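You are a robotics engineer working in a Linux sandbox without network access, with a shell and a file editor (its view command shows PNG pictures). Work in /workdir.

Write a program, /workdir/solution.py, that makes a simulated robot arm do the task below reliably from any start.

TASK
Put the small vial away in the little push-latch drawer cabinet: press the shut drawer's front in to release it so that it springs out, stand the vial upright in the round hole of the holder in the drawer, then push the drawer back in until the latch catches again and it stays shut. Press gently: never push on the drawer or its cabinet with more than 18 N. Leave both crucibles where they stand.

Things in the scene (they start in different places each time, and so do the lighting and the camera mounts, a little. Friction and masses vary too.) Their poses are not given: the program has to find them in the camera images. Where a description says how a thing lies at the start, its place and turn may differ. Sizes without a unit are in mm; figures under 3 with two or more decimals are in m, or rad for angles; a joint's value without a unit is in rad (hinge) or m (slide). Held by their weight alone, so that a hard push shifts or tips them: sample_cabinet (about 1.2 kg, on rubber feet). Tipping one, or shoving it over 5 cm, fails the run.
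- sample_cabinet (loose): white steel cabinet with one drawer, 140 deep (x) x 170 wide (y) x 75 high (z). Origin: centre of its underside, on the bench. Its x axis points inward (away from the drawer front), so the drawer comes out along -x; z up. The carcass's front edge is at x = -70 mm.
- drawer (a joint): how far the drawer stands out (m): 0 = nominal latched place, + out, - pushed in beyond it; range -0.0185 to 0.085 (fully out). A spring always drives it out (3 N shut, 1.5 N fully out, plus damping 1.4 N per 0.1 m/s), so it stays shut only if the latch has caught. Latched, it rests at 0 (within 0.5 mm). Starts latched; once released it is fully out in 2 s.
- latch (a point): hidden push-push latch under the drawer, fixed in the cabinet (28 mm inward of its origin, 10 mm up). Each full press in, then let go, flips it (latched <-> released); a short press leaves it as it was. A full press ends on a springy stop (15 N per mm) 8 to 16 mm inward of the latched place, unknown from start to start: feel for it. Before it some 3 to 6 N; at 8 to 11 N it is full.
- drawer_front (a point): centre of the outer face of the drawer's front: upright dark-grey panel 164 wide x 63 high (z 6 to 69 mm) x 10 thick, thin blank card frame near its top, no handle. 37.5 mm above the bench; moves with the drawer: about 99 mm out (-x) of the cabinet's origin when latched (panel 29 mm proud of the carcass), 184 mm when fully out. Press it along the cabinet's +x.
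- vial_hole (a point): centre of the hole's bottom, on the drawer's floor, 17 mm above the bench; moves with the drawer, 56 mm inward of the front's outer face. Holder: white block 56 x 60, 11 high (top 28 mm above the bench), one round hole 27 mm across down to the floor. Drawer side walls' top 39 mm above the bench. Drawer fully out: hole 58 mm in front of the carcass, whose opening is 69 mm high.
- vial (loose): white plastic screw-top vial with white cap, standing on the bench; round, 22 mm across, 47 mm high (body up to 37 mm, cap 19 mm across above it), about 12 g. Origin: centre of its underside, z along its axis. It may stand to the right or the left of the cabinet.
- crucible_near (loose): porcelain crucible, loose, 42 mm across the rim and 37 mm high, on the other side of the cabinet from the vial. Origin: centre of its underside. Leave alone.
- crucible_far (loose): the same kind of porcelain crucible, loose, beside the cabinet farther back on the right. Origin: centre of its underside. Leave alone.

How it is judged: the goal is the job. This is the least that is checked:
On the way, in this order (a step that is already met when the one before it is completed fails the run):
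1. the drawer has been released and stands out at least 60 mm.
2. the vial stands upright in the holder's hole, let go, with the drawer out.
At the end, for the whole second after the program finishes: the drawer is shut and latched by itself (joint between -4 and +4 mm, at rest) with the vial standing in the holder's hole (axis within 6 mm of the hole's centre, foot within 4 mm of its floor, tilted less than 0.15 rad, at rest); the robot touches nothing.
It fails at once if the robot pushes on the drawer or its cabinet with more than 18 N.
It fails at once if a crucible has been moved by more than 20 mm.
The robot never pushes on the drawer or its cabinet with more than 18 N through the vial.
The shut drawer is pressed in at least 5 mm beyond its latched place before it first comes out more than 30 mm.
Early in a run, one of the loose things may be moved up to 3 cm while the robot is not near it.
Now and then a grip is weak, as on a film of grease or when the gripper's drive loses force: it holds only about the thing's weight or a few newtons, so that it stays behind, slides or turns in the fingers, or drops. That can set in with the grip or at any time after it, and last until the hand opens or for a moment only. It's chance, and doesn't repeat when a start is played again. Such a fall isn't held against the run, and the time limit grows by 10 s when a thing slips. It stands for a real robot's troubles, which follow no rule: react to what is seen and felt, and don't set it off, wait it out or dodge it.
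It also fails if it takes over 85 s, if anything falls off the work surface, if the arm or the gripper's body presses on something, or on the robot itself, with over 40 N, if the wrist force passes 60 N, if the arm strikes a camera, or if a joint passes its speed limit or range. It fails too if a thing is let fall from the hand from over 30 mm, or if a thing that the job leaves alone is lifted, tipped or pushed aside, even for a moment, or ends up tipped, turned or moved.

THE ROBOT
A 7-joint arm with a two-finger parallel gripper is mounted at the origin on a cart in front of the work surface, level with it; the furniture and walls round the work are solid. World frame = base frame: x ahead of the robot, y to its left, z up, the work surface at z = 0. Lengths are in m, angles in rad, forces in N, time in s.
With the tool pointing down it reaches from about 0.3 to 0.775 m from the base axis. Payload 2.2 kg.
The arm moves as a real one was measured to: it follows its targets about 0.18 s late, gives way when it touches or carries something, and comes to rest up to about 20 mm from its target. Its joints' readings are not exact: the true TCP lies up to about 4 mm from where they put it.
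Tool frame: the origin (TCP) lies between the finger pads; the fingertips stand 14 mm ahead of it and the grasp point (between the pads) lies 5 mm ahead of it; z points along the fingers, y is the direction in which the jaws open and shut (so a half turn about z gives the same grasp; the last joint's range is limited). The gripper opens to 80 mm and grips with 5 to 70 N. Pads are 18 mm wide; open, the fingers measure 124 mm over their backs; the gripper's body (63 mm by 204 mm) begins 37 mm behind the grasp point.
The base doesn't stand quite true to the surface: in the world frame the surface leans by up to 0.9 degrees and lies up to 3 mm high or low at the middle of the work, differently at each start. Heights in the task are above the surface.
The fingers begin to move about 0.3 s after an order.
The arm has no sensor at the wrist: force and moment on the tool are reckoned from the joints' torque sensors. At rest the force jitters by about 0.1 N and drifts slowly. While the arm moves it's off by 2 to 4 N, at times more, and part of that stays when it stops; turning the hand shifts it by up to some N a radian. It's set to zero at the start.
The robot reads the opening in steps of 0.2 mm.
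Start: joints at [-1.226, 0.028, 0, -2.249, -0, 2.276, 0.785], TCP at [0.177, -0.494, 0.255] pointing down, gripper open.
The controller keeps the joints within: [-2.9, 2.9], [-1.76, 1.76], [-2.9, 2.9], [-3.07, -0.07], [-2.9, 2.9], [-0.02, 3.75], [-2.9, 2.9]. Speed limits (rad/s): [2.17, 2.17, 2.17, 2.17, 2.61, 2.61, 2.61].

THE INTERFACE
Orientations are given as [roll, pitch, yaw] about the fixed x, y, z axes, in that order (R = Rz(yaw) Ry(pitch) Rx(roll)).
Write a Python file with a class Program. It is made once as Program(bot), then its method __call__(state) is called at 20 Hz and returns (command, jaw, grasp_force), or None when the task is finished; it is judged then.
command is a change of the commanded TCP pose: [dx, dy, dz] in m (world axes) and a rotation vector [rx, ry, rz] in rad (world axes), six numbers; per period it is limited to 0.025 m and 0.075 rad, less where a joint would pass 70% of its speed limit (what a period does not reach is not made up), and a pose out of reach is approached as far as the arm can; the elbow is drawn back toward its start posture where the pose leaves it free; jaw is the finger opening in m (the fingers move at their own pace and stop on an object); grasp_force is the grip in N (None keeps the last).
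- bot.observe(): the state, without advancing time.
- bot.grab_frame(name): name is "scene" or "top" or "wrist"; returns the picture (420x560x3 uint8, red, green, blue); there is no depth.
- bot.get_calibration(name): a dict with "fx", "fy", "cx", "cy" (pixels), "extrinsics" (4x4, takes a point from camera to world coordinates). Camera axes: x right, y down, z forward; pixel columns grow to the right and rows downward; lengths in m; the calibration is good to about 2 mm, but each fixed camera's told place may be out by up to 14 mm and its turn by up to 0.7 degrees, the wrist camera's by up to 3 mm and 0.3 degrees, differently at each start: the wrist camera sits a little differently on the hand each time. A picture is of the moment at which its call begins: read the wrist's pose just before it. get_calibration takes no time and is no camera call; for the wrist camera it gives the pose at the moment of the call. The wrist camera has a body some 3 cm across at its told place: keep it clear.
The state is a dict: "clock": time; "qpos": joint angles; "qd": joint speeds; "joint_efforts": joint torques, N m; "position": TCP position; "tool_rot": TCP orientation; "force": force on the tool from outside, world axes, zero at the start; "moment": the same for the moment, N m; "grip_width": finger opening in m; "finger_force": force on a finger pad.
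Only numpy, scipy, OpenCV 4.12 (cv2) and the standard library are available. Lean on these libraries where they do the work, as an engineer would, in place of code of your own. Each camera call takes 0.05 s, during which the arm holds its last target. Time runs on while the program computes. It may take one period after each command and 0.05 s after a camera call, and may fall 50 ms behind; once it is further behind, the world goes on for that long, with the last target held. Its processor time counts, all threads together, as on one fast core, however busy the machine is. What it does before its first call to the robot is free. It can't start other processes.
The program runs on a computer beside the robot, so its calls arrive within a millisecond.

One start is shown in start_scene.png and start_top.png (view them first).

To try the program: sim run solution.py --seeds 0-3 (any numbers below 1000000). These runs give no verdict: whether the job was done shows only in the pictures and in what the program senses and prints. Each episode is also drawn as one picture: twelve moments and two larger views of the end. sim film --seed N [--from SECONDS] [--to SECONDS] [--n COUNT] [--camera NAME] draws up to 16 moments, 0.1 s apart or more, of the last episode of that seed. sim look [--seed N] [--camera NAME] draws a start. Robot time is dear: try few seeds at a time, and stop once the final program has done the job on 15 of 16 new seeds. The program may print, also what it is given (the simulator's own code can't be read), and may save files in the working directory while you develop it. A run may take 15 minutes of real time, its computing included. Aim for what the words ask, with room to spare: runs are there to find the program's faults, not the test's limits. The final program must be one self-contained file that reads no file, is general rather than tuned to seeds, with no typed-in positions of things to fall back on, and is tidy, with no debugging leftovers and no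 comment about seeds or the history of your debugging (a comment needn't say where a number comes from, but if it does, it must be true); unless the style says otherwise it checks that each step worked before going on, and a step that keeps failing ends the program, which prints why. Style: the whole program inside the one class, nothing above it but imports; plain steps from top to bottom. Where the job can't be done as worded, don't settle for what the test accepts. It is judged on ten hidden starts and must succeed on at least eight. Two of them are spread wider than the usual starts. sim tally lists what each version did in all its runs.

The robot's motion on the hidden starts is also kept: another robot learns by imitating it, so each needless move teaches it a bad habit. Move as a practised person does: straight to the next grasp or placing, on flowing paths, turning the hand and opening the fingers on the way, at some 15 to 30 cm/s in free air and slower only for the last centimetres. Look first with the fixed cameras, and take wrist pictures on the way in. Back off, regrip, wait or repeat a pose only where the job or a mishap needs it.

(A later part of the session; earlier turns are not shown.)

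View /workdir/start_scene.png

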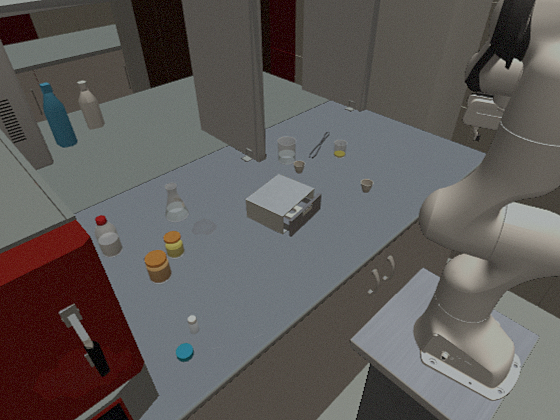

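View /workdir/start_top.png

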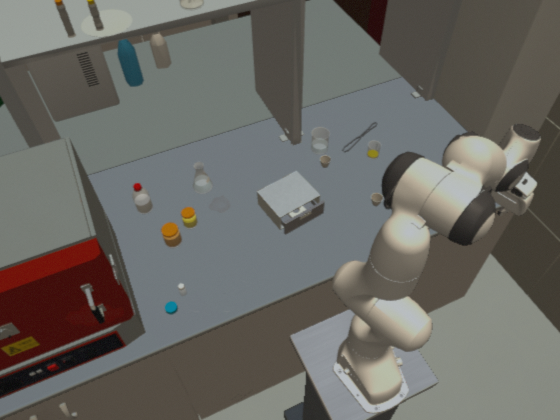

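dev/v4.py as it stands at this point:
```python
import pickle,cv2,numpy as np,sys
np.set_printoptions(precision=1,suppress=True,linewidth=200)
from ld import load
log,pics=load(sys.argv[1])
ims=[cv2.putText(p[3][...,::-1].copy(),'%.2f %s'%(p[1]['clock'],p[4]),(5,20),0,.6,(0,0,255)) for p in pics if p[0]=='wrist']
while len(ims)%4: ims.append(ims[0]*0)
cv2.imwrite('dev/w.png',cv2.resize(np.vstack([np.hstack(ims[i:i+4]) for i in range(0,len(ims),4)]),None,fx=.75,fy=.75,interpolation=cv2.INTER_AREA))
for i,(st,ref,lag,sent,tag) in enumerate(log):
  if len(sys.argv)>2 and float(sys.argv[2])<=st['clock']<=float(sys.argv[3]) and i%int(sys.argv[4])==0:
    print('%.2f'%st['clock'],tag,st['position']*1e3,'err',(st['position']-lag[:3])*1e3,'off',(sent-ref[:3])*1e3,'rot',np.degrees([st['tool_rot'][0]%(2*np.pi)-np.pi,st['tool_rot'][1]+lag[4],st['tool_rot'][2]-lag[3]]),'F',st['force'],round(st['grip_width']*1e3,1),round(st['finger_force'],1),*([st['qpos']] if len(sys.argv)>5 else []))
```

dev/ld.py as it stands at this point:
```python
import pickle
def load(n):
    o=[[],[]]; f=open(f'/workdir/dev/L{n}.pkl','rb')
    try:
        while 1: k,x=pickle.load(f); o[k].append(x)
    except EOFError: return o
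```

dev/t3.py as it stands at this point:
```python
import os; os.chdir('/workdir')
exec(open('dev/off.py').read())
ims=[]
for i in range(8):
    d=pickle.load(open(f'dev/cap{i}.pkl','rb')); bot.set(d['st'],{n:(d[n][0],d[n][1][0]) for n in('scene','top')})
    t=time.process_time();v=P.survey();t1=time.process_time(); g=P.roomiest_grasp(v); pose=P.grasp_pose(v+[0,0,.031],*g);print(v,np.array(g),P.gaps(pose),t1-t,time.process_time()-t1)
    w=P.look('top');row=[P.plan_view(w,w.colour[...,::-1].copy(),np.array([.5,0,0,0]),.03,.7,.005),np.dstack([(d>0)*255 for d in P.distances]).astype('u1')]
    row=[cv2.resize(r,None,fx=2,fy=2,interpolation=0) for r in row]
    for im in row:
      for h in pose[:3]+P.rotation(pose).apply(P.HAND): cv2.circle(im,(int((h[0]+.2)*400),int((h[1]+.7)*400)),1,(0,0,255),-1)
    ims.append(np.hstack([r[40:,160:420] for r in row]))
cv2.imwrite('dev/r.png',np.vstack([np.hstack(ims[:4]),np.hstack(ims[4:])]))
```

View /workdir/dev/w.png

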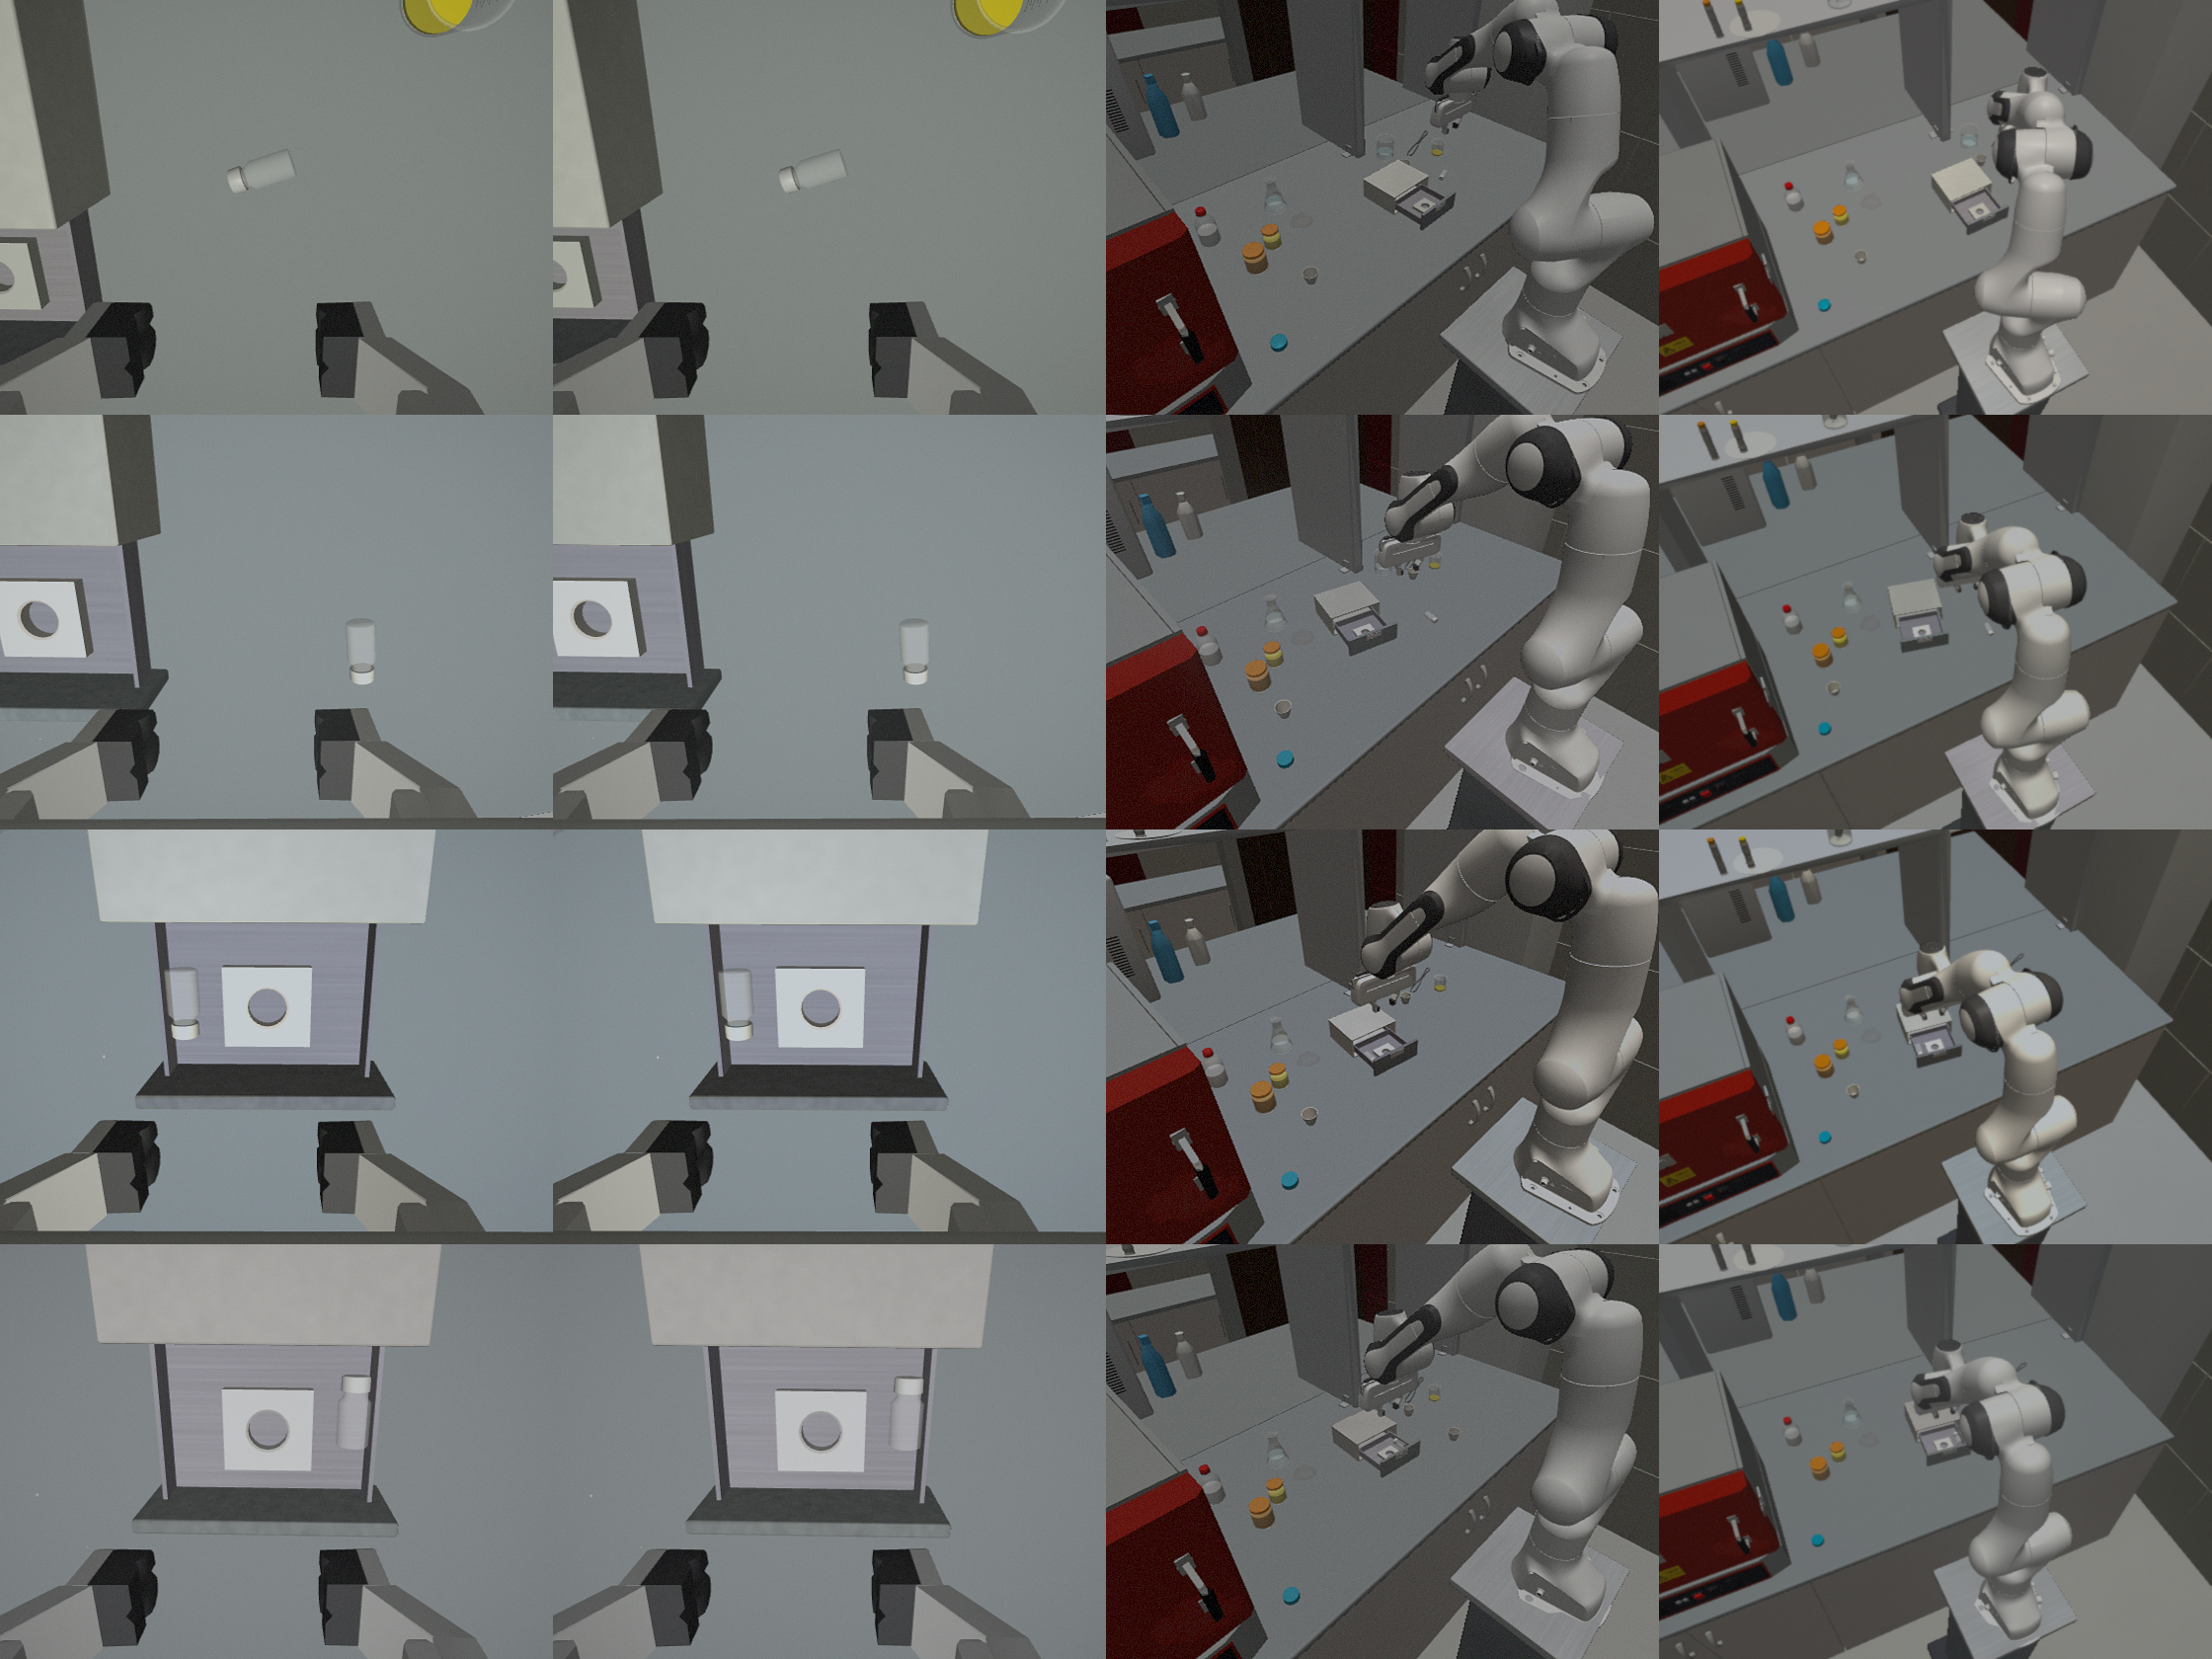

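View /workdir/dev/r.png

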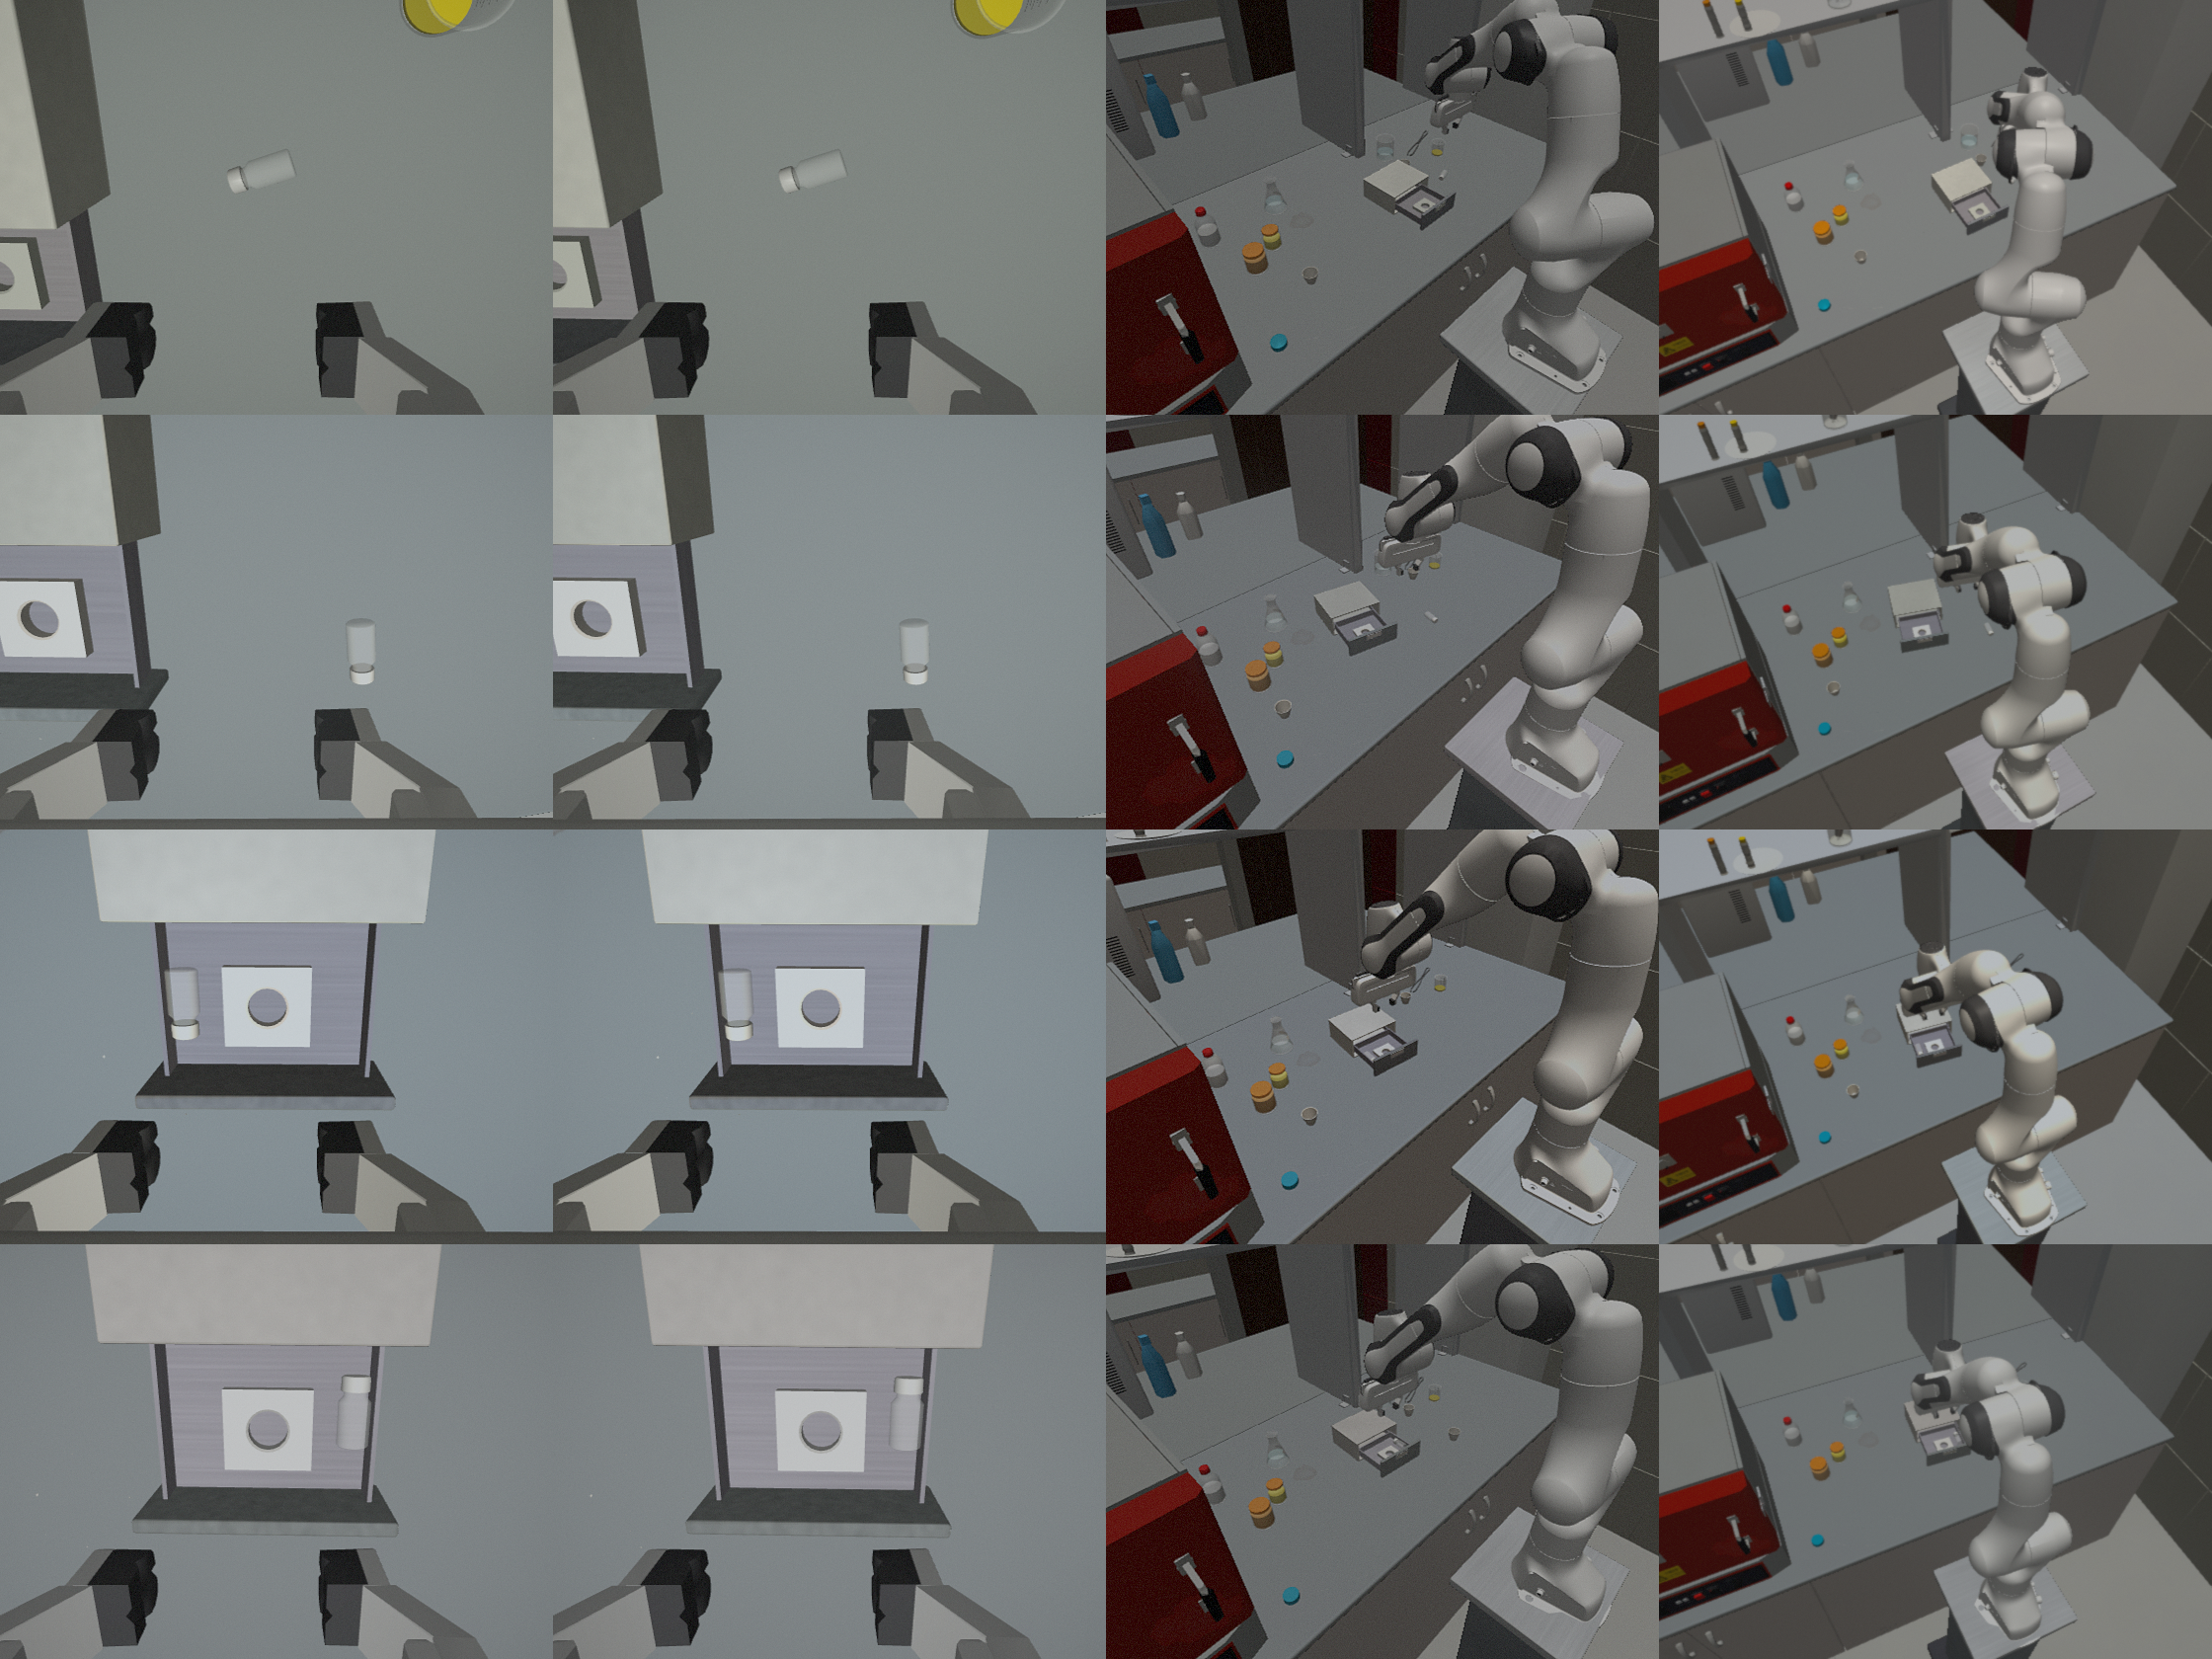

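```bash
cd /workdir; python3 dev/v4.py 9651; cp dev/w.png dev/r.png;  python3 dev/v4.py 11571
```

View /workdir/dev/w.png

View /workdir/dev/r.png

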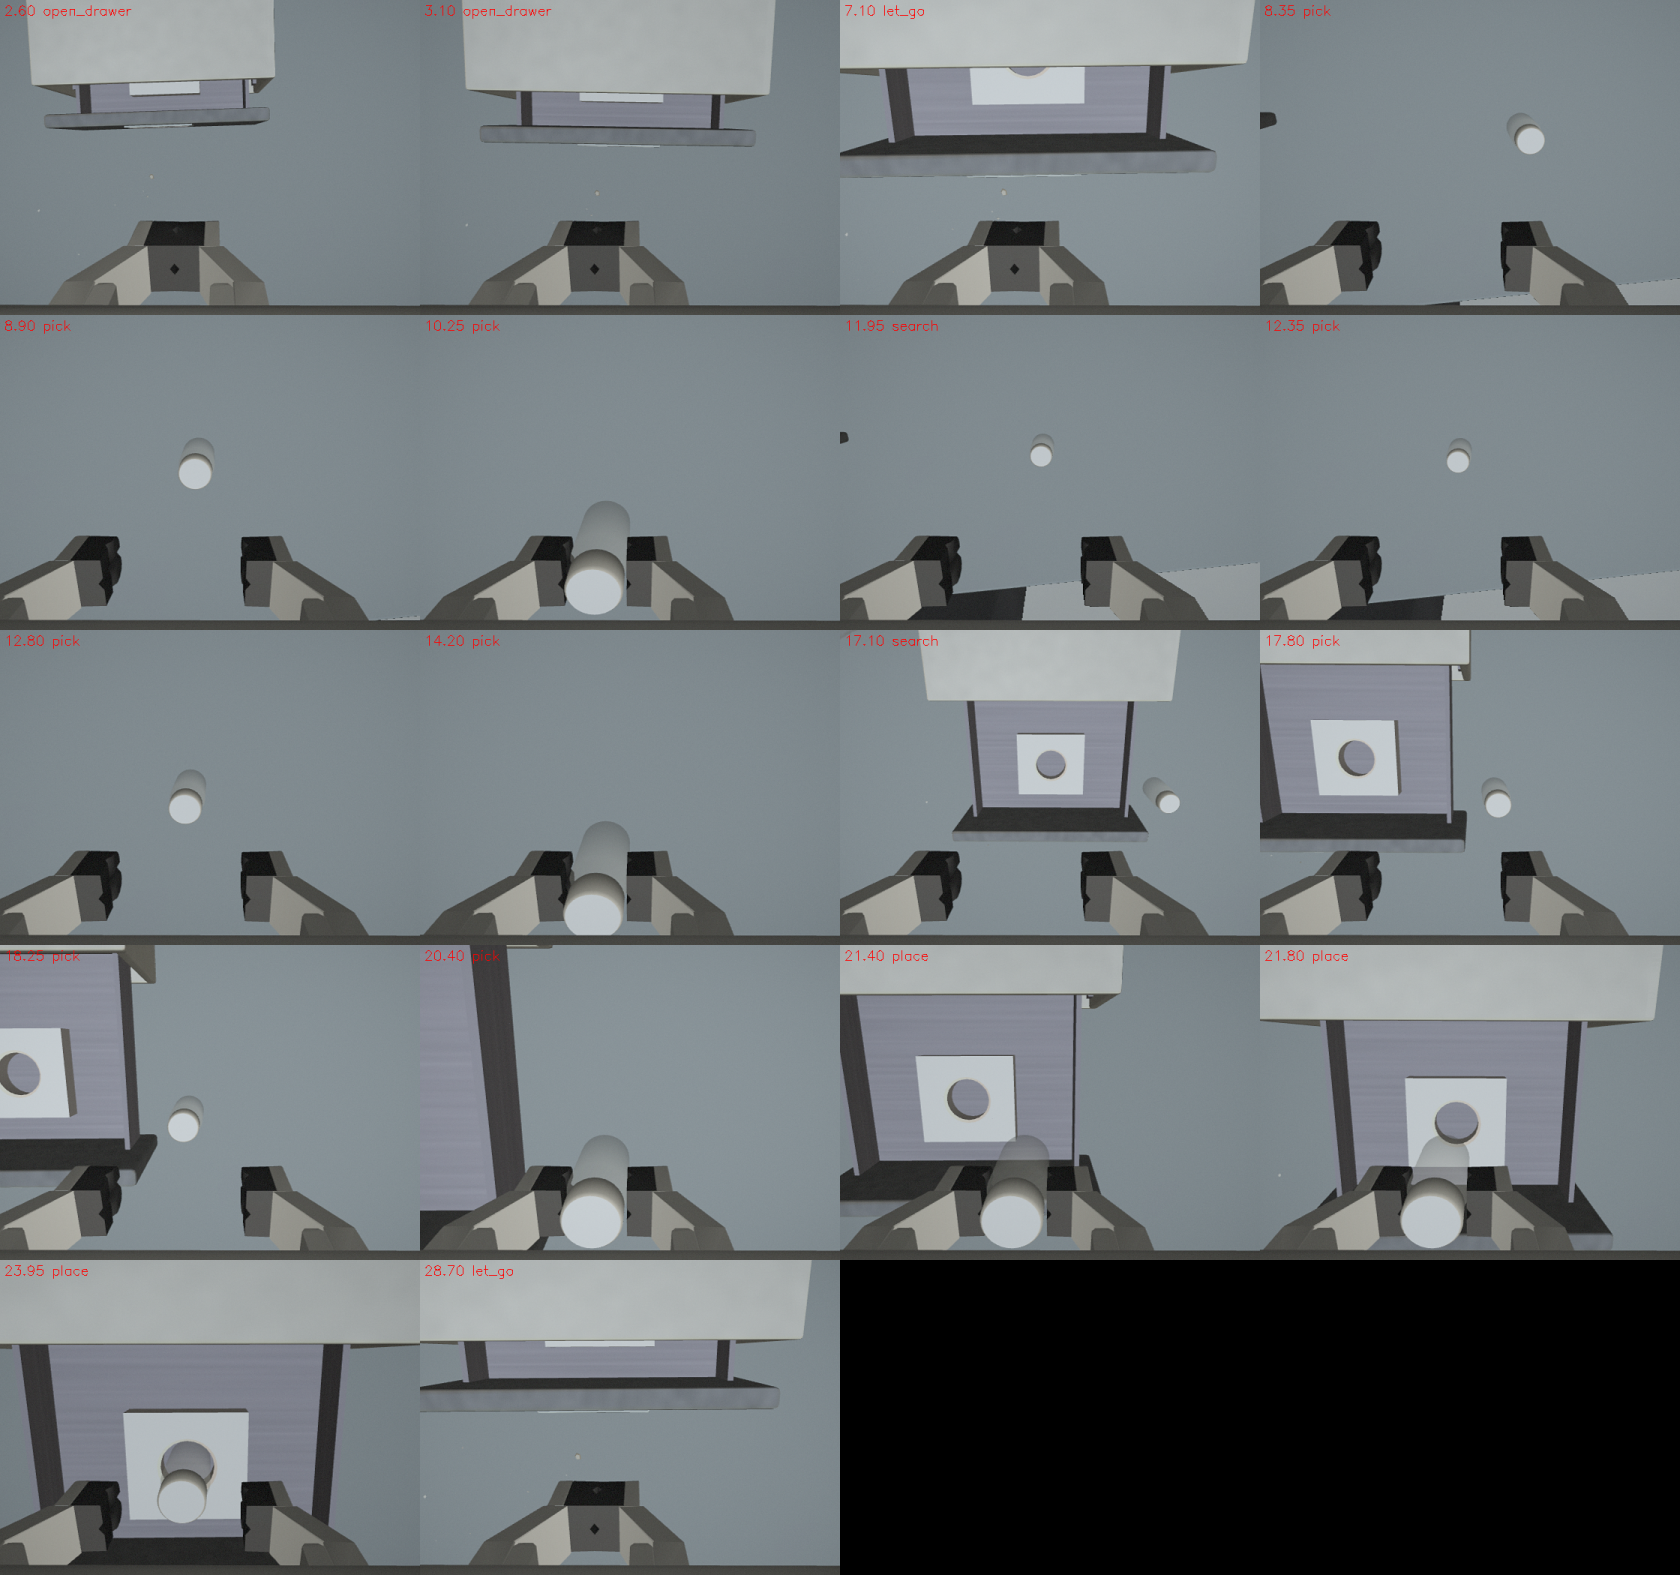

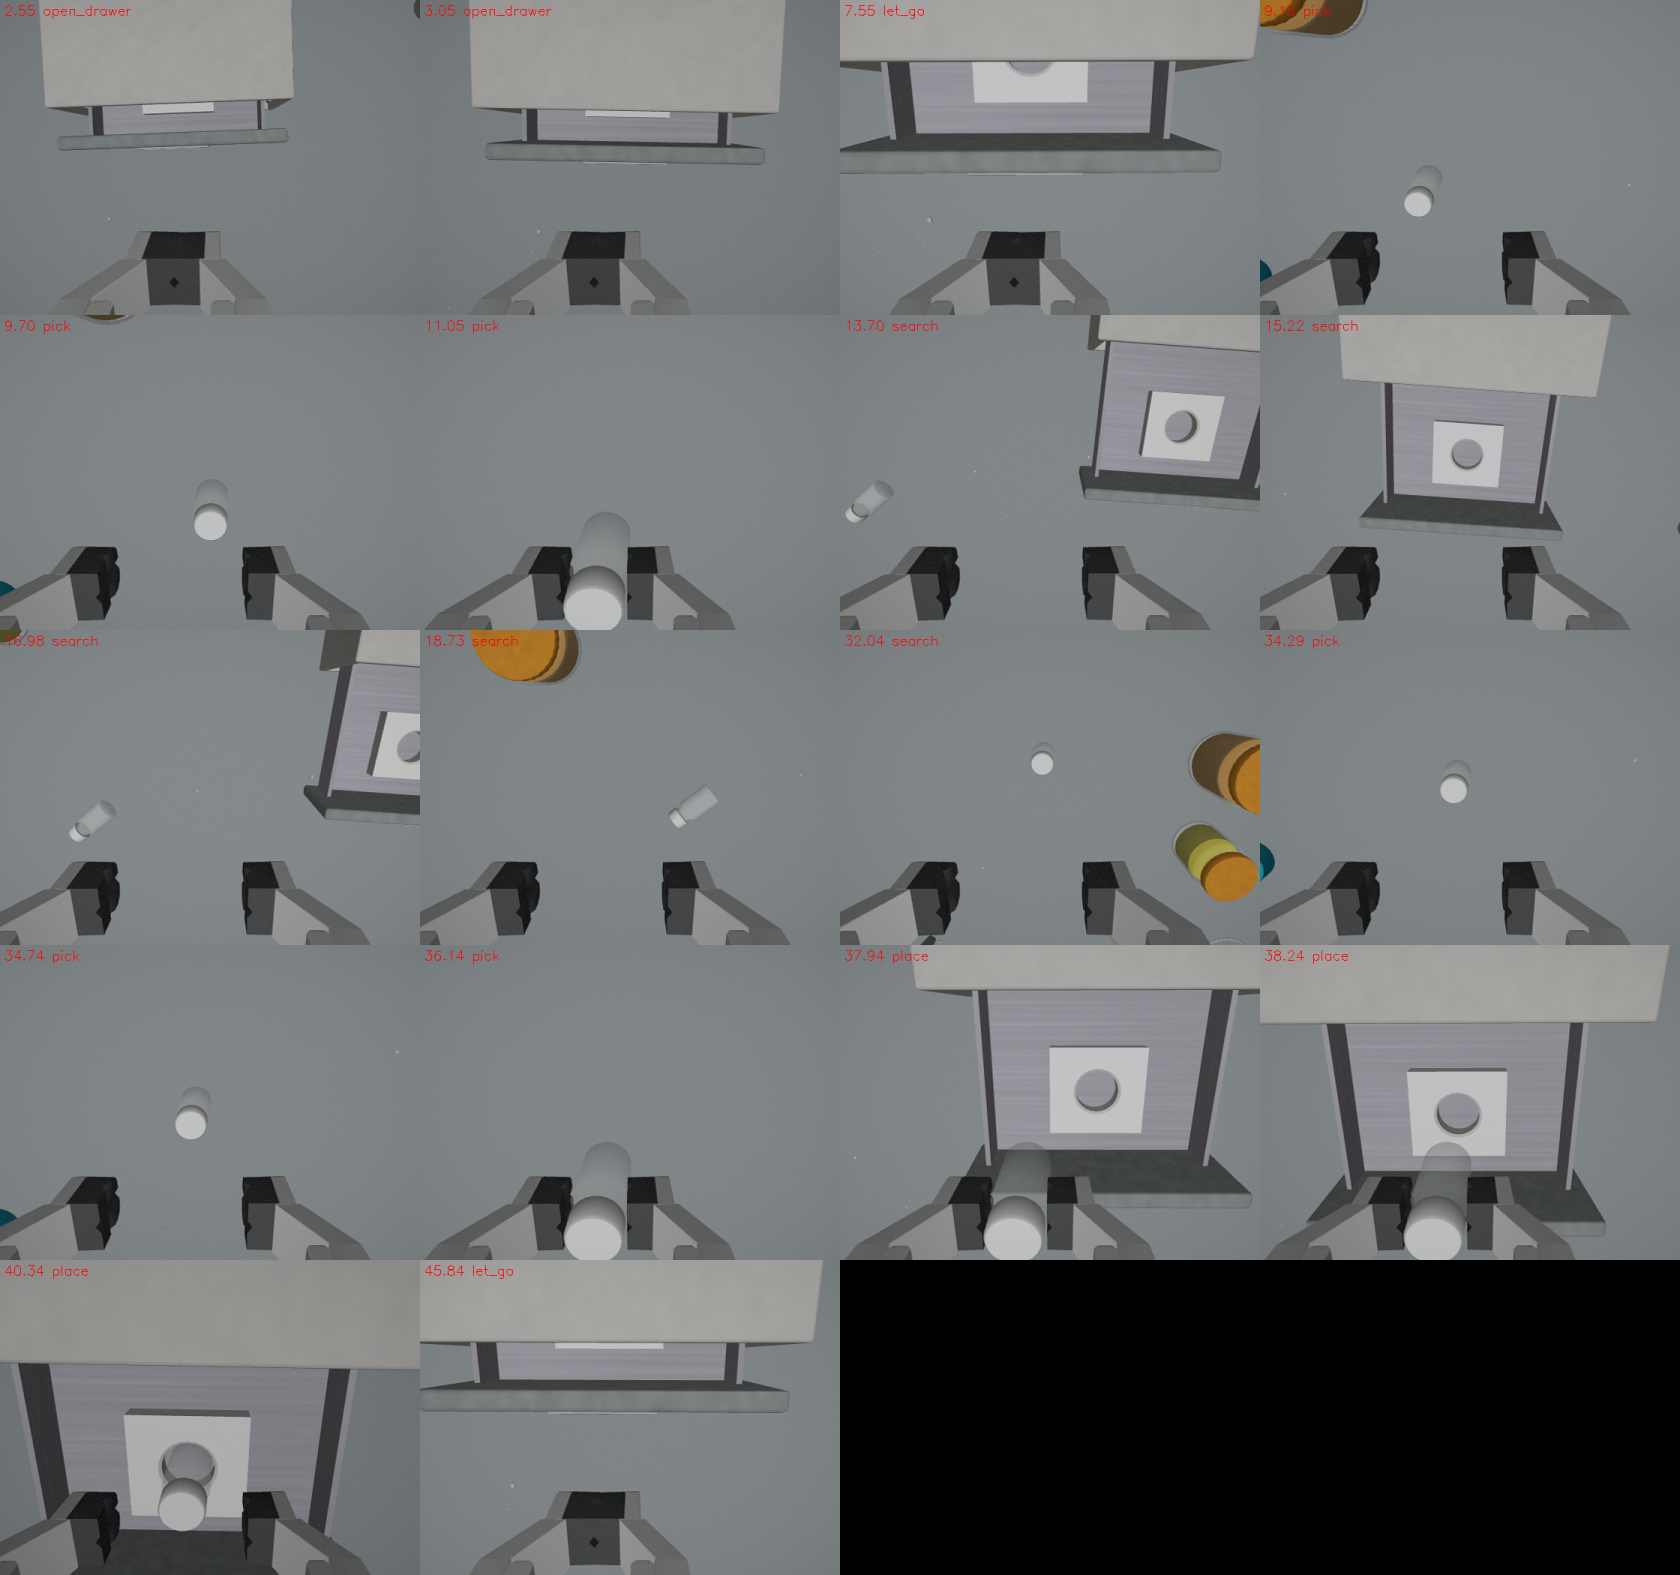

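```bash
cd /workdir; cat > dev/t6.py <<'E'
exec(open('dev/off.py').read())
sys.path.insert(0,'dev');from ld import load
_g=P.fit_outline
def g(*a):
    r=_g(*a); print('   guess',a[2],'->',r); return r
P.fit_outline=g
log,pics=load(11571)
for p in pics:
    if p[4]=='pick' and p[1]['clock']<15: print(p[1]['clock'],P.find_cap(view(p),np.array([.4445,-.269,.044]),.02))
log,pics=load(9651);P.cabinet=np.array([0,0,.004,0])
_b=P.best_cell;S=[]
def b(*a):
    r=_b(*a);S.append(r[0]);return r
P.best_cell=b
for p in pics:
    if p[4]=='search': S.clear();P.find_lying(view(p),p[1]['position'][:2]);print(p[1]['clock'],max(S))
E
python3 dev/t6.py
```

```text
   guess [ 0.4445 -0.27    0.044 ] -> (array([ 0.4444, -0.2695,  0.0454]), np.float64(1.0))
8.35 [ 0.4444 -0.2695  0.0454]
   guess [ 0.4455 -0.27    0.044 ] -> (array([ 0.4456, -0.27  ,  0.0441]), np.float64(0.9583333333333334))
8.9 [ 0.4456 -0.27    0.0441]
   guess [ 0.4485 -0.271   0.044 ] -> (array([ 0.4518, -0.273 ,  0.0505]), np.float64(0.4375))
10.25 None
   guess [ 0.4435 -0.271   0.044 ] -> (array([ 0.445 , -0.271 ,  0.0468]), np.float64(1.0))
12.35 [ 0.445  -0.271   0.0468]
   guess [ 0.4455 -0.269   0.044 ] -> (array([ 0.4455, -0.269 ,  0.044 ]), np.float64(0.9791666666666666))
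12.8 [ 0.4455 -0.269   0.044 ]
   guess [ 0.4475 -0.271   0.044 ] -> (array([ 0.4445, -0.2695,  0.0414]), np.float64(0.7083333333333334))
14.2 [ 0.4445 -0.2695  0.0414]
13.7 0.625578761100769
15.2167 0.48717138171195984
16.975 0.7116051316261292
18.7333 0.933578610420227
32.0417 0.6308643221855164
```

```bash
cd /workdir; cat > dev/t7.py <<'E'
exec(open('dev/off.py').read())
sys.path.insert(0,'dev');from ld import load
from scipy.spatial.transform import Rotation as R
np.set_printoptions(precision=1)
ims=[]
for n in '2 913407 913157 910752 911571 99651 914560 11571'.split():
    log,pics=load(n); pk=[p for p in pics if p[4]=='pick'][:3]
    c=pk[2][1]['position']+[0,0,.01]
    c=P.find_cap(view(pk[1]),c,.03); w=view(pk[2]); pre=P.in_hand(c); c2=P.find_cap(w,c,.02)
    print(n,pre*1e3,None if c2 is None else P.in_hand(c2)*1e3,round(P.share,2))
    im=cv2.resize(w.colour[300:,180:290,::-1],None,fx=4,fy=4,interpolation=cv2.INTER_CUBIC);im=cv2.convertScaleAbs(im,alpha=1.2)
    t=np.linspace(0,6.28,40)
    for cc,col in((c,(255,0,0)),(c2,(0,0,255))):
        if cc is not None:
            for u in P.project(w,cc+.0086*np.c_[np.cos(t),np.sin(t),0*t]): cv2.circle(im,(int((u[0]-180+.5)*4),int((u[1]-300+.5)*4)),1,col,-1)
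    ims.append(im)
cv2.imwrite('dev/r.png',np.vstack([np.hstack(ims[:4]),np.hstack(ims[4:])]))
E
python3 dev/t7.py
```

View /workdir/dev/r.png

```text
2 [  5.4  -0.1 -10.7] [  5.6  -2.4 -10.5] 0.94
913407 [ 1.9  1.2 -8.9] [-0.9 -0.  -8.3] 0.86
913157 [  0.   -1.6 -10.2] [  0.6  -0.6 -10.2] 0.9
910752 [ 0.1 -0.5 -9.5] [-0.2 -0.8 -7.7] 0.77
911571 [ 1.7  0.4 -7.6] [ 1.7  0.3 -4.6] 0.88
99651 [-0.1 -0.2 -8.8] [-1.6  0.6 -7.9] 0.85
914560 [ 0.6  0.2 -9. ] [-2.3 -1.2 -6.7] 0.87
11571 [ 1.7  0.4 -8.3] None 0.44
```

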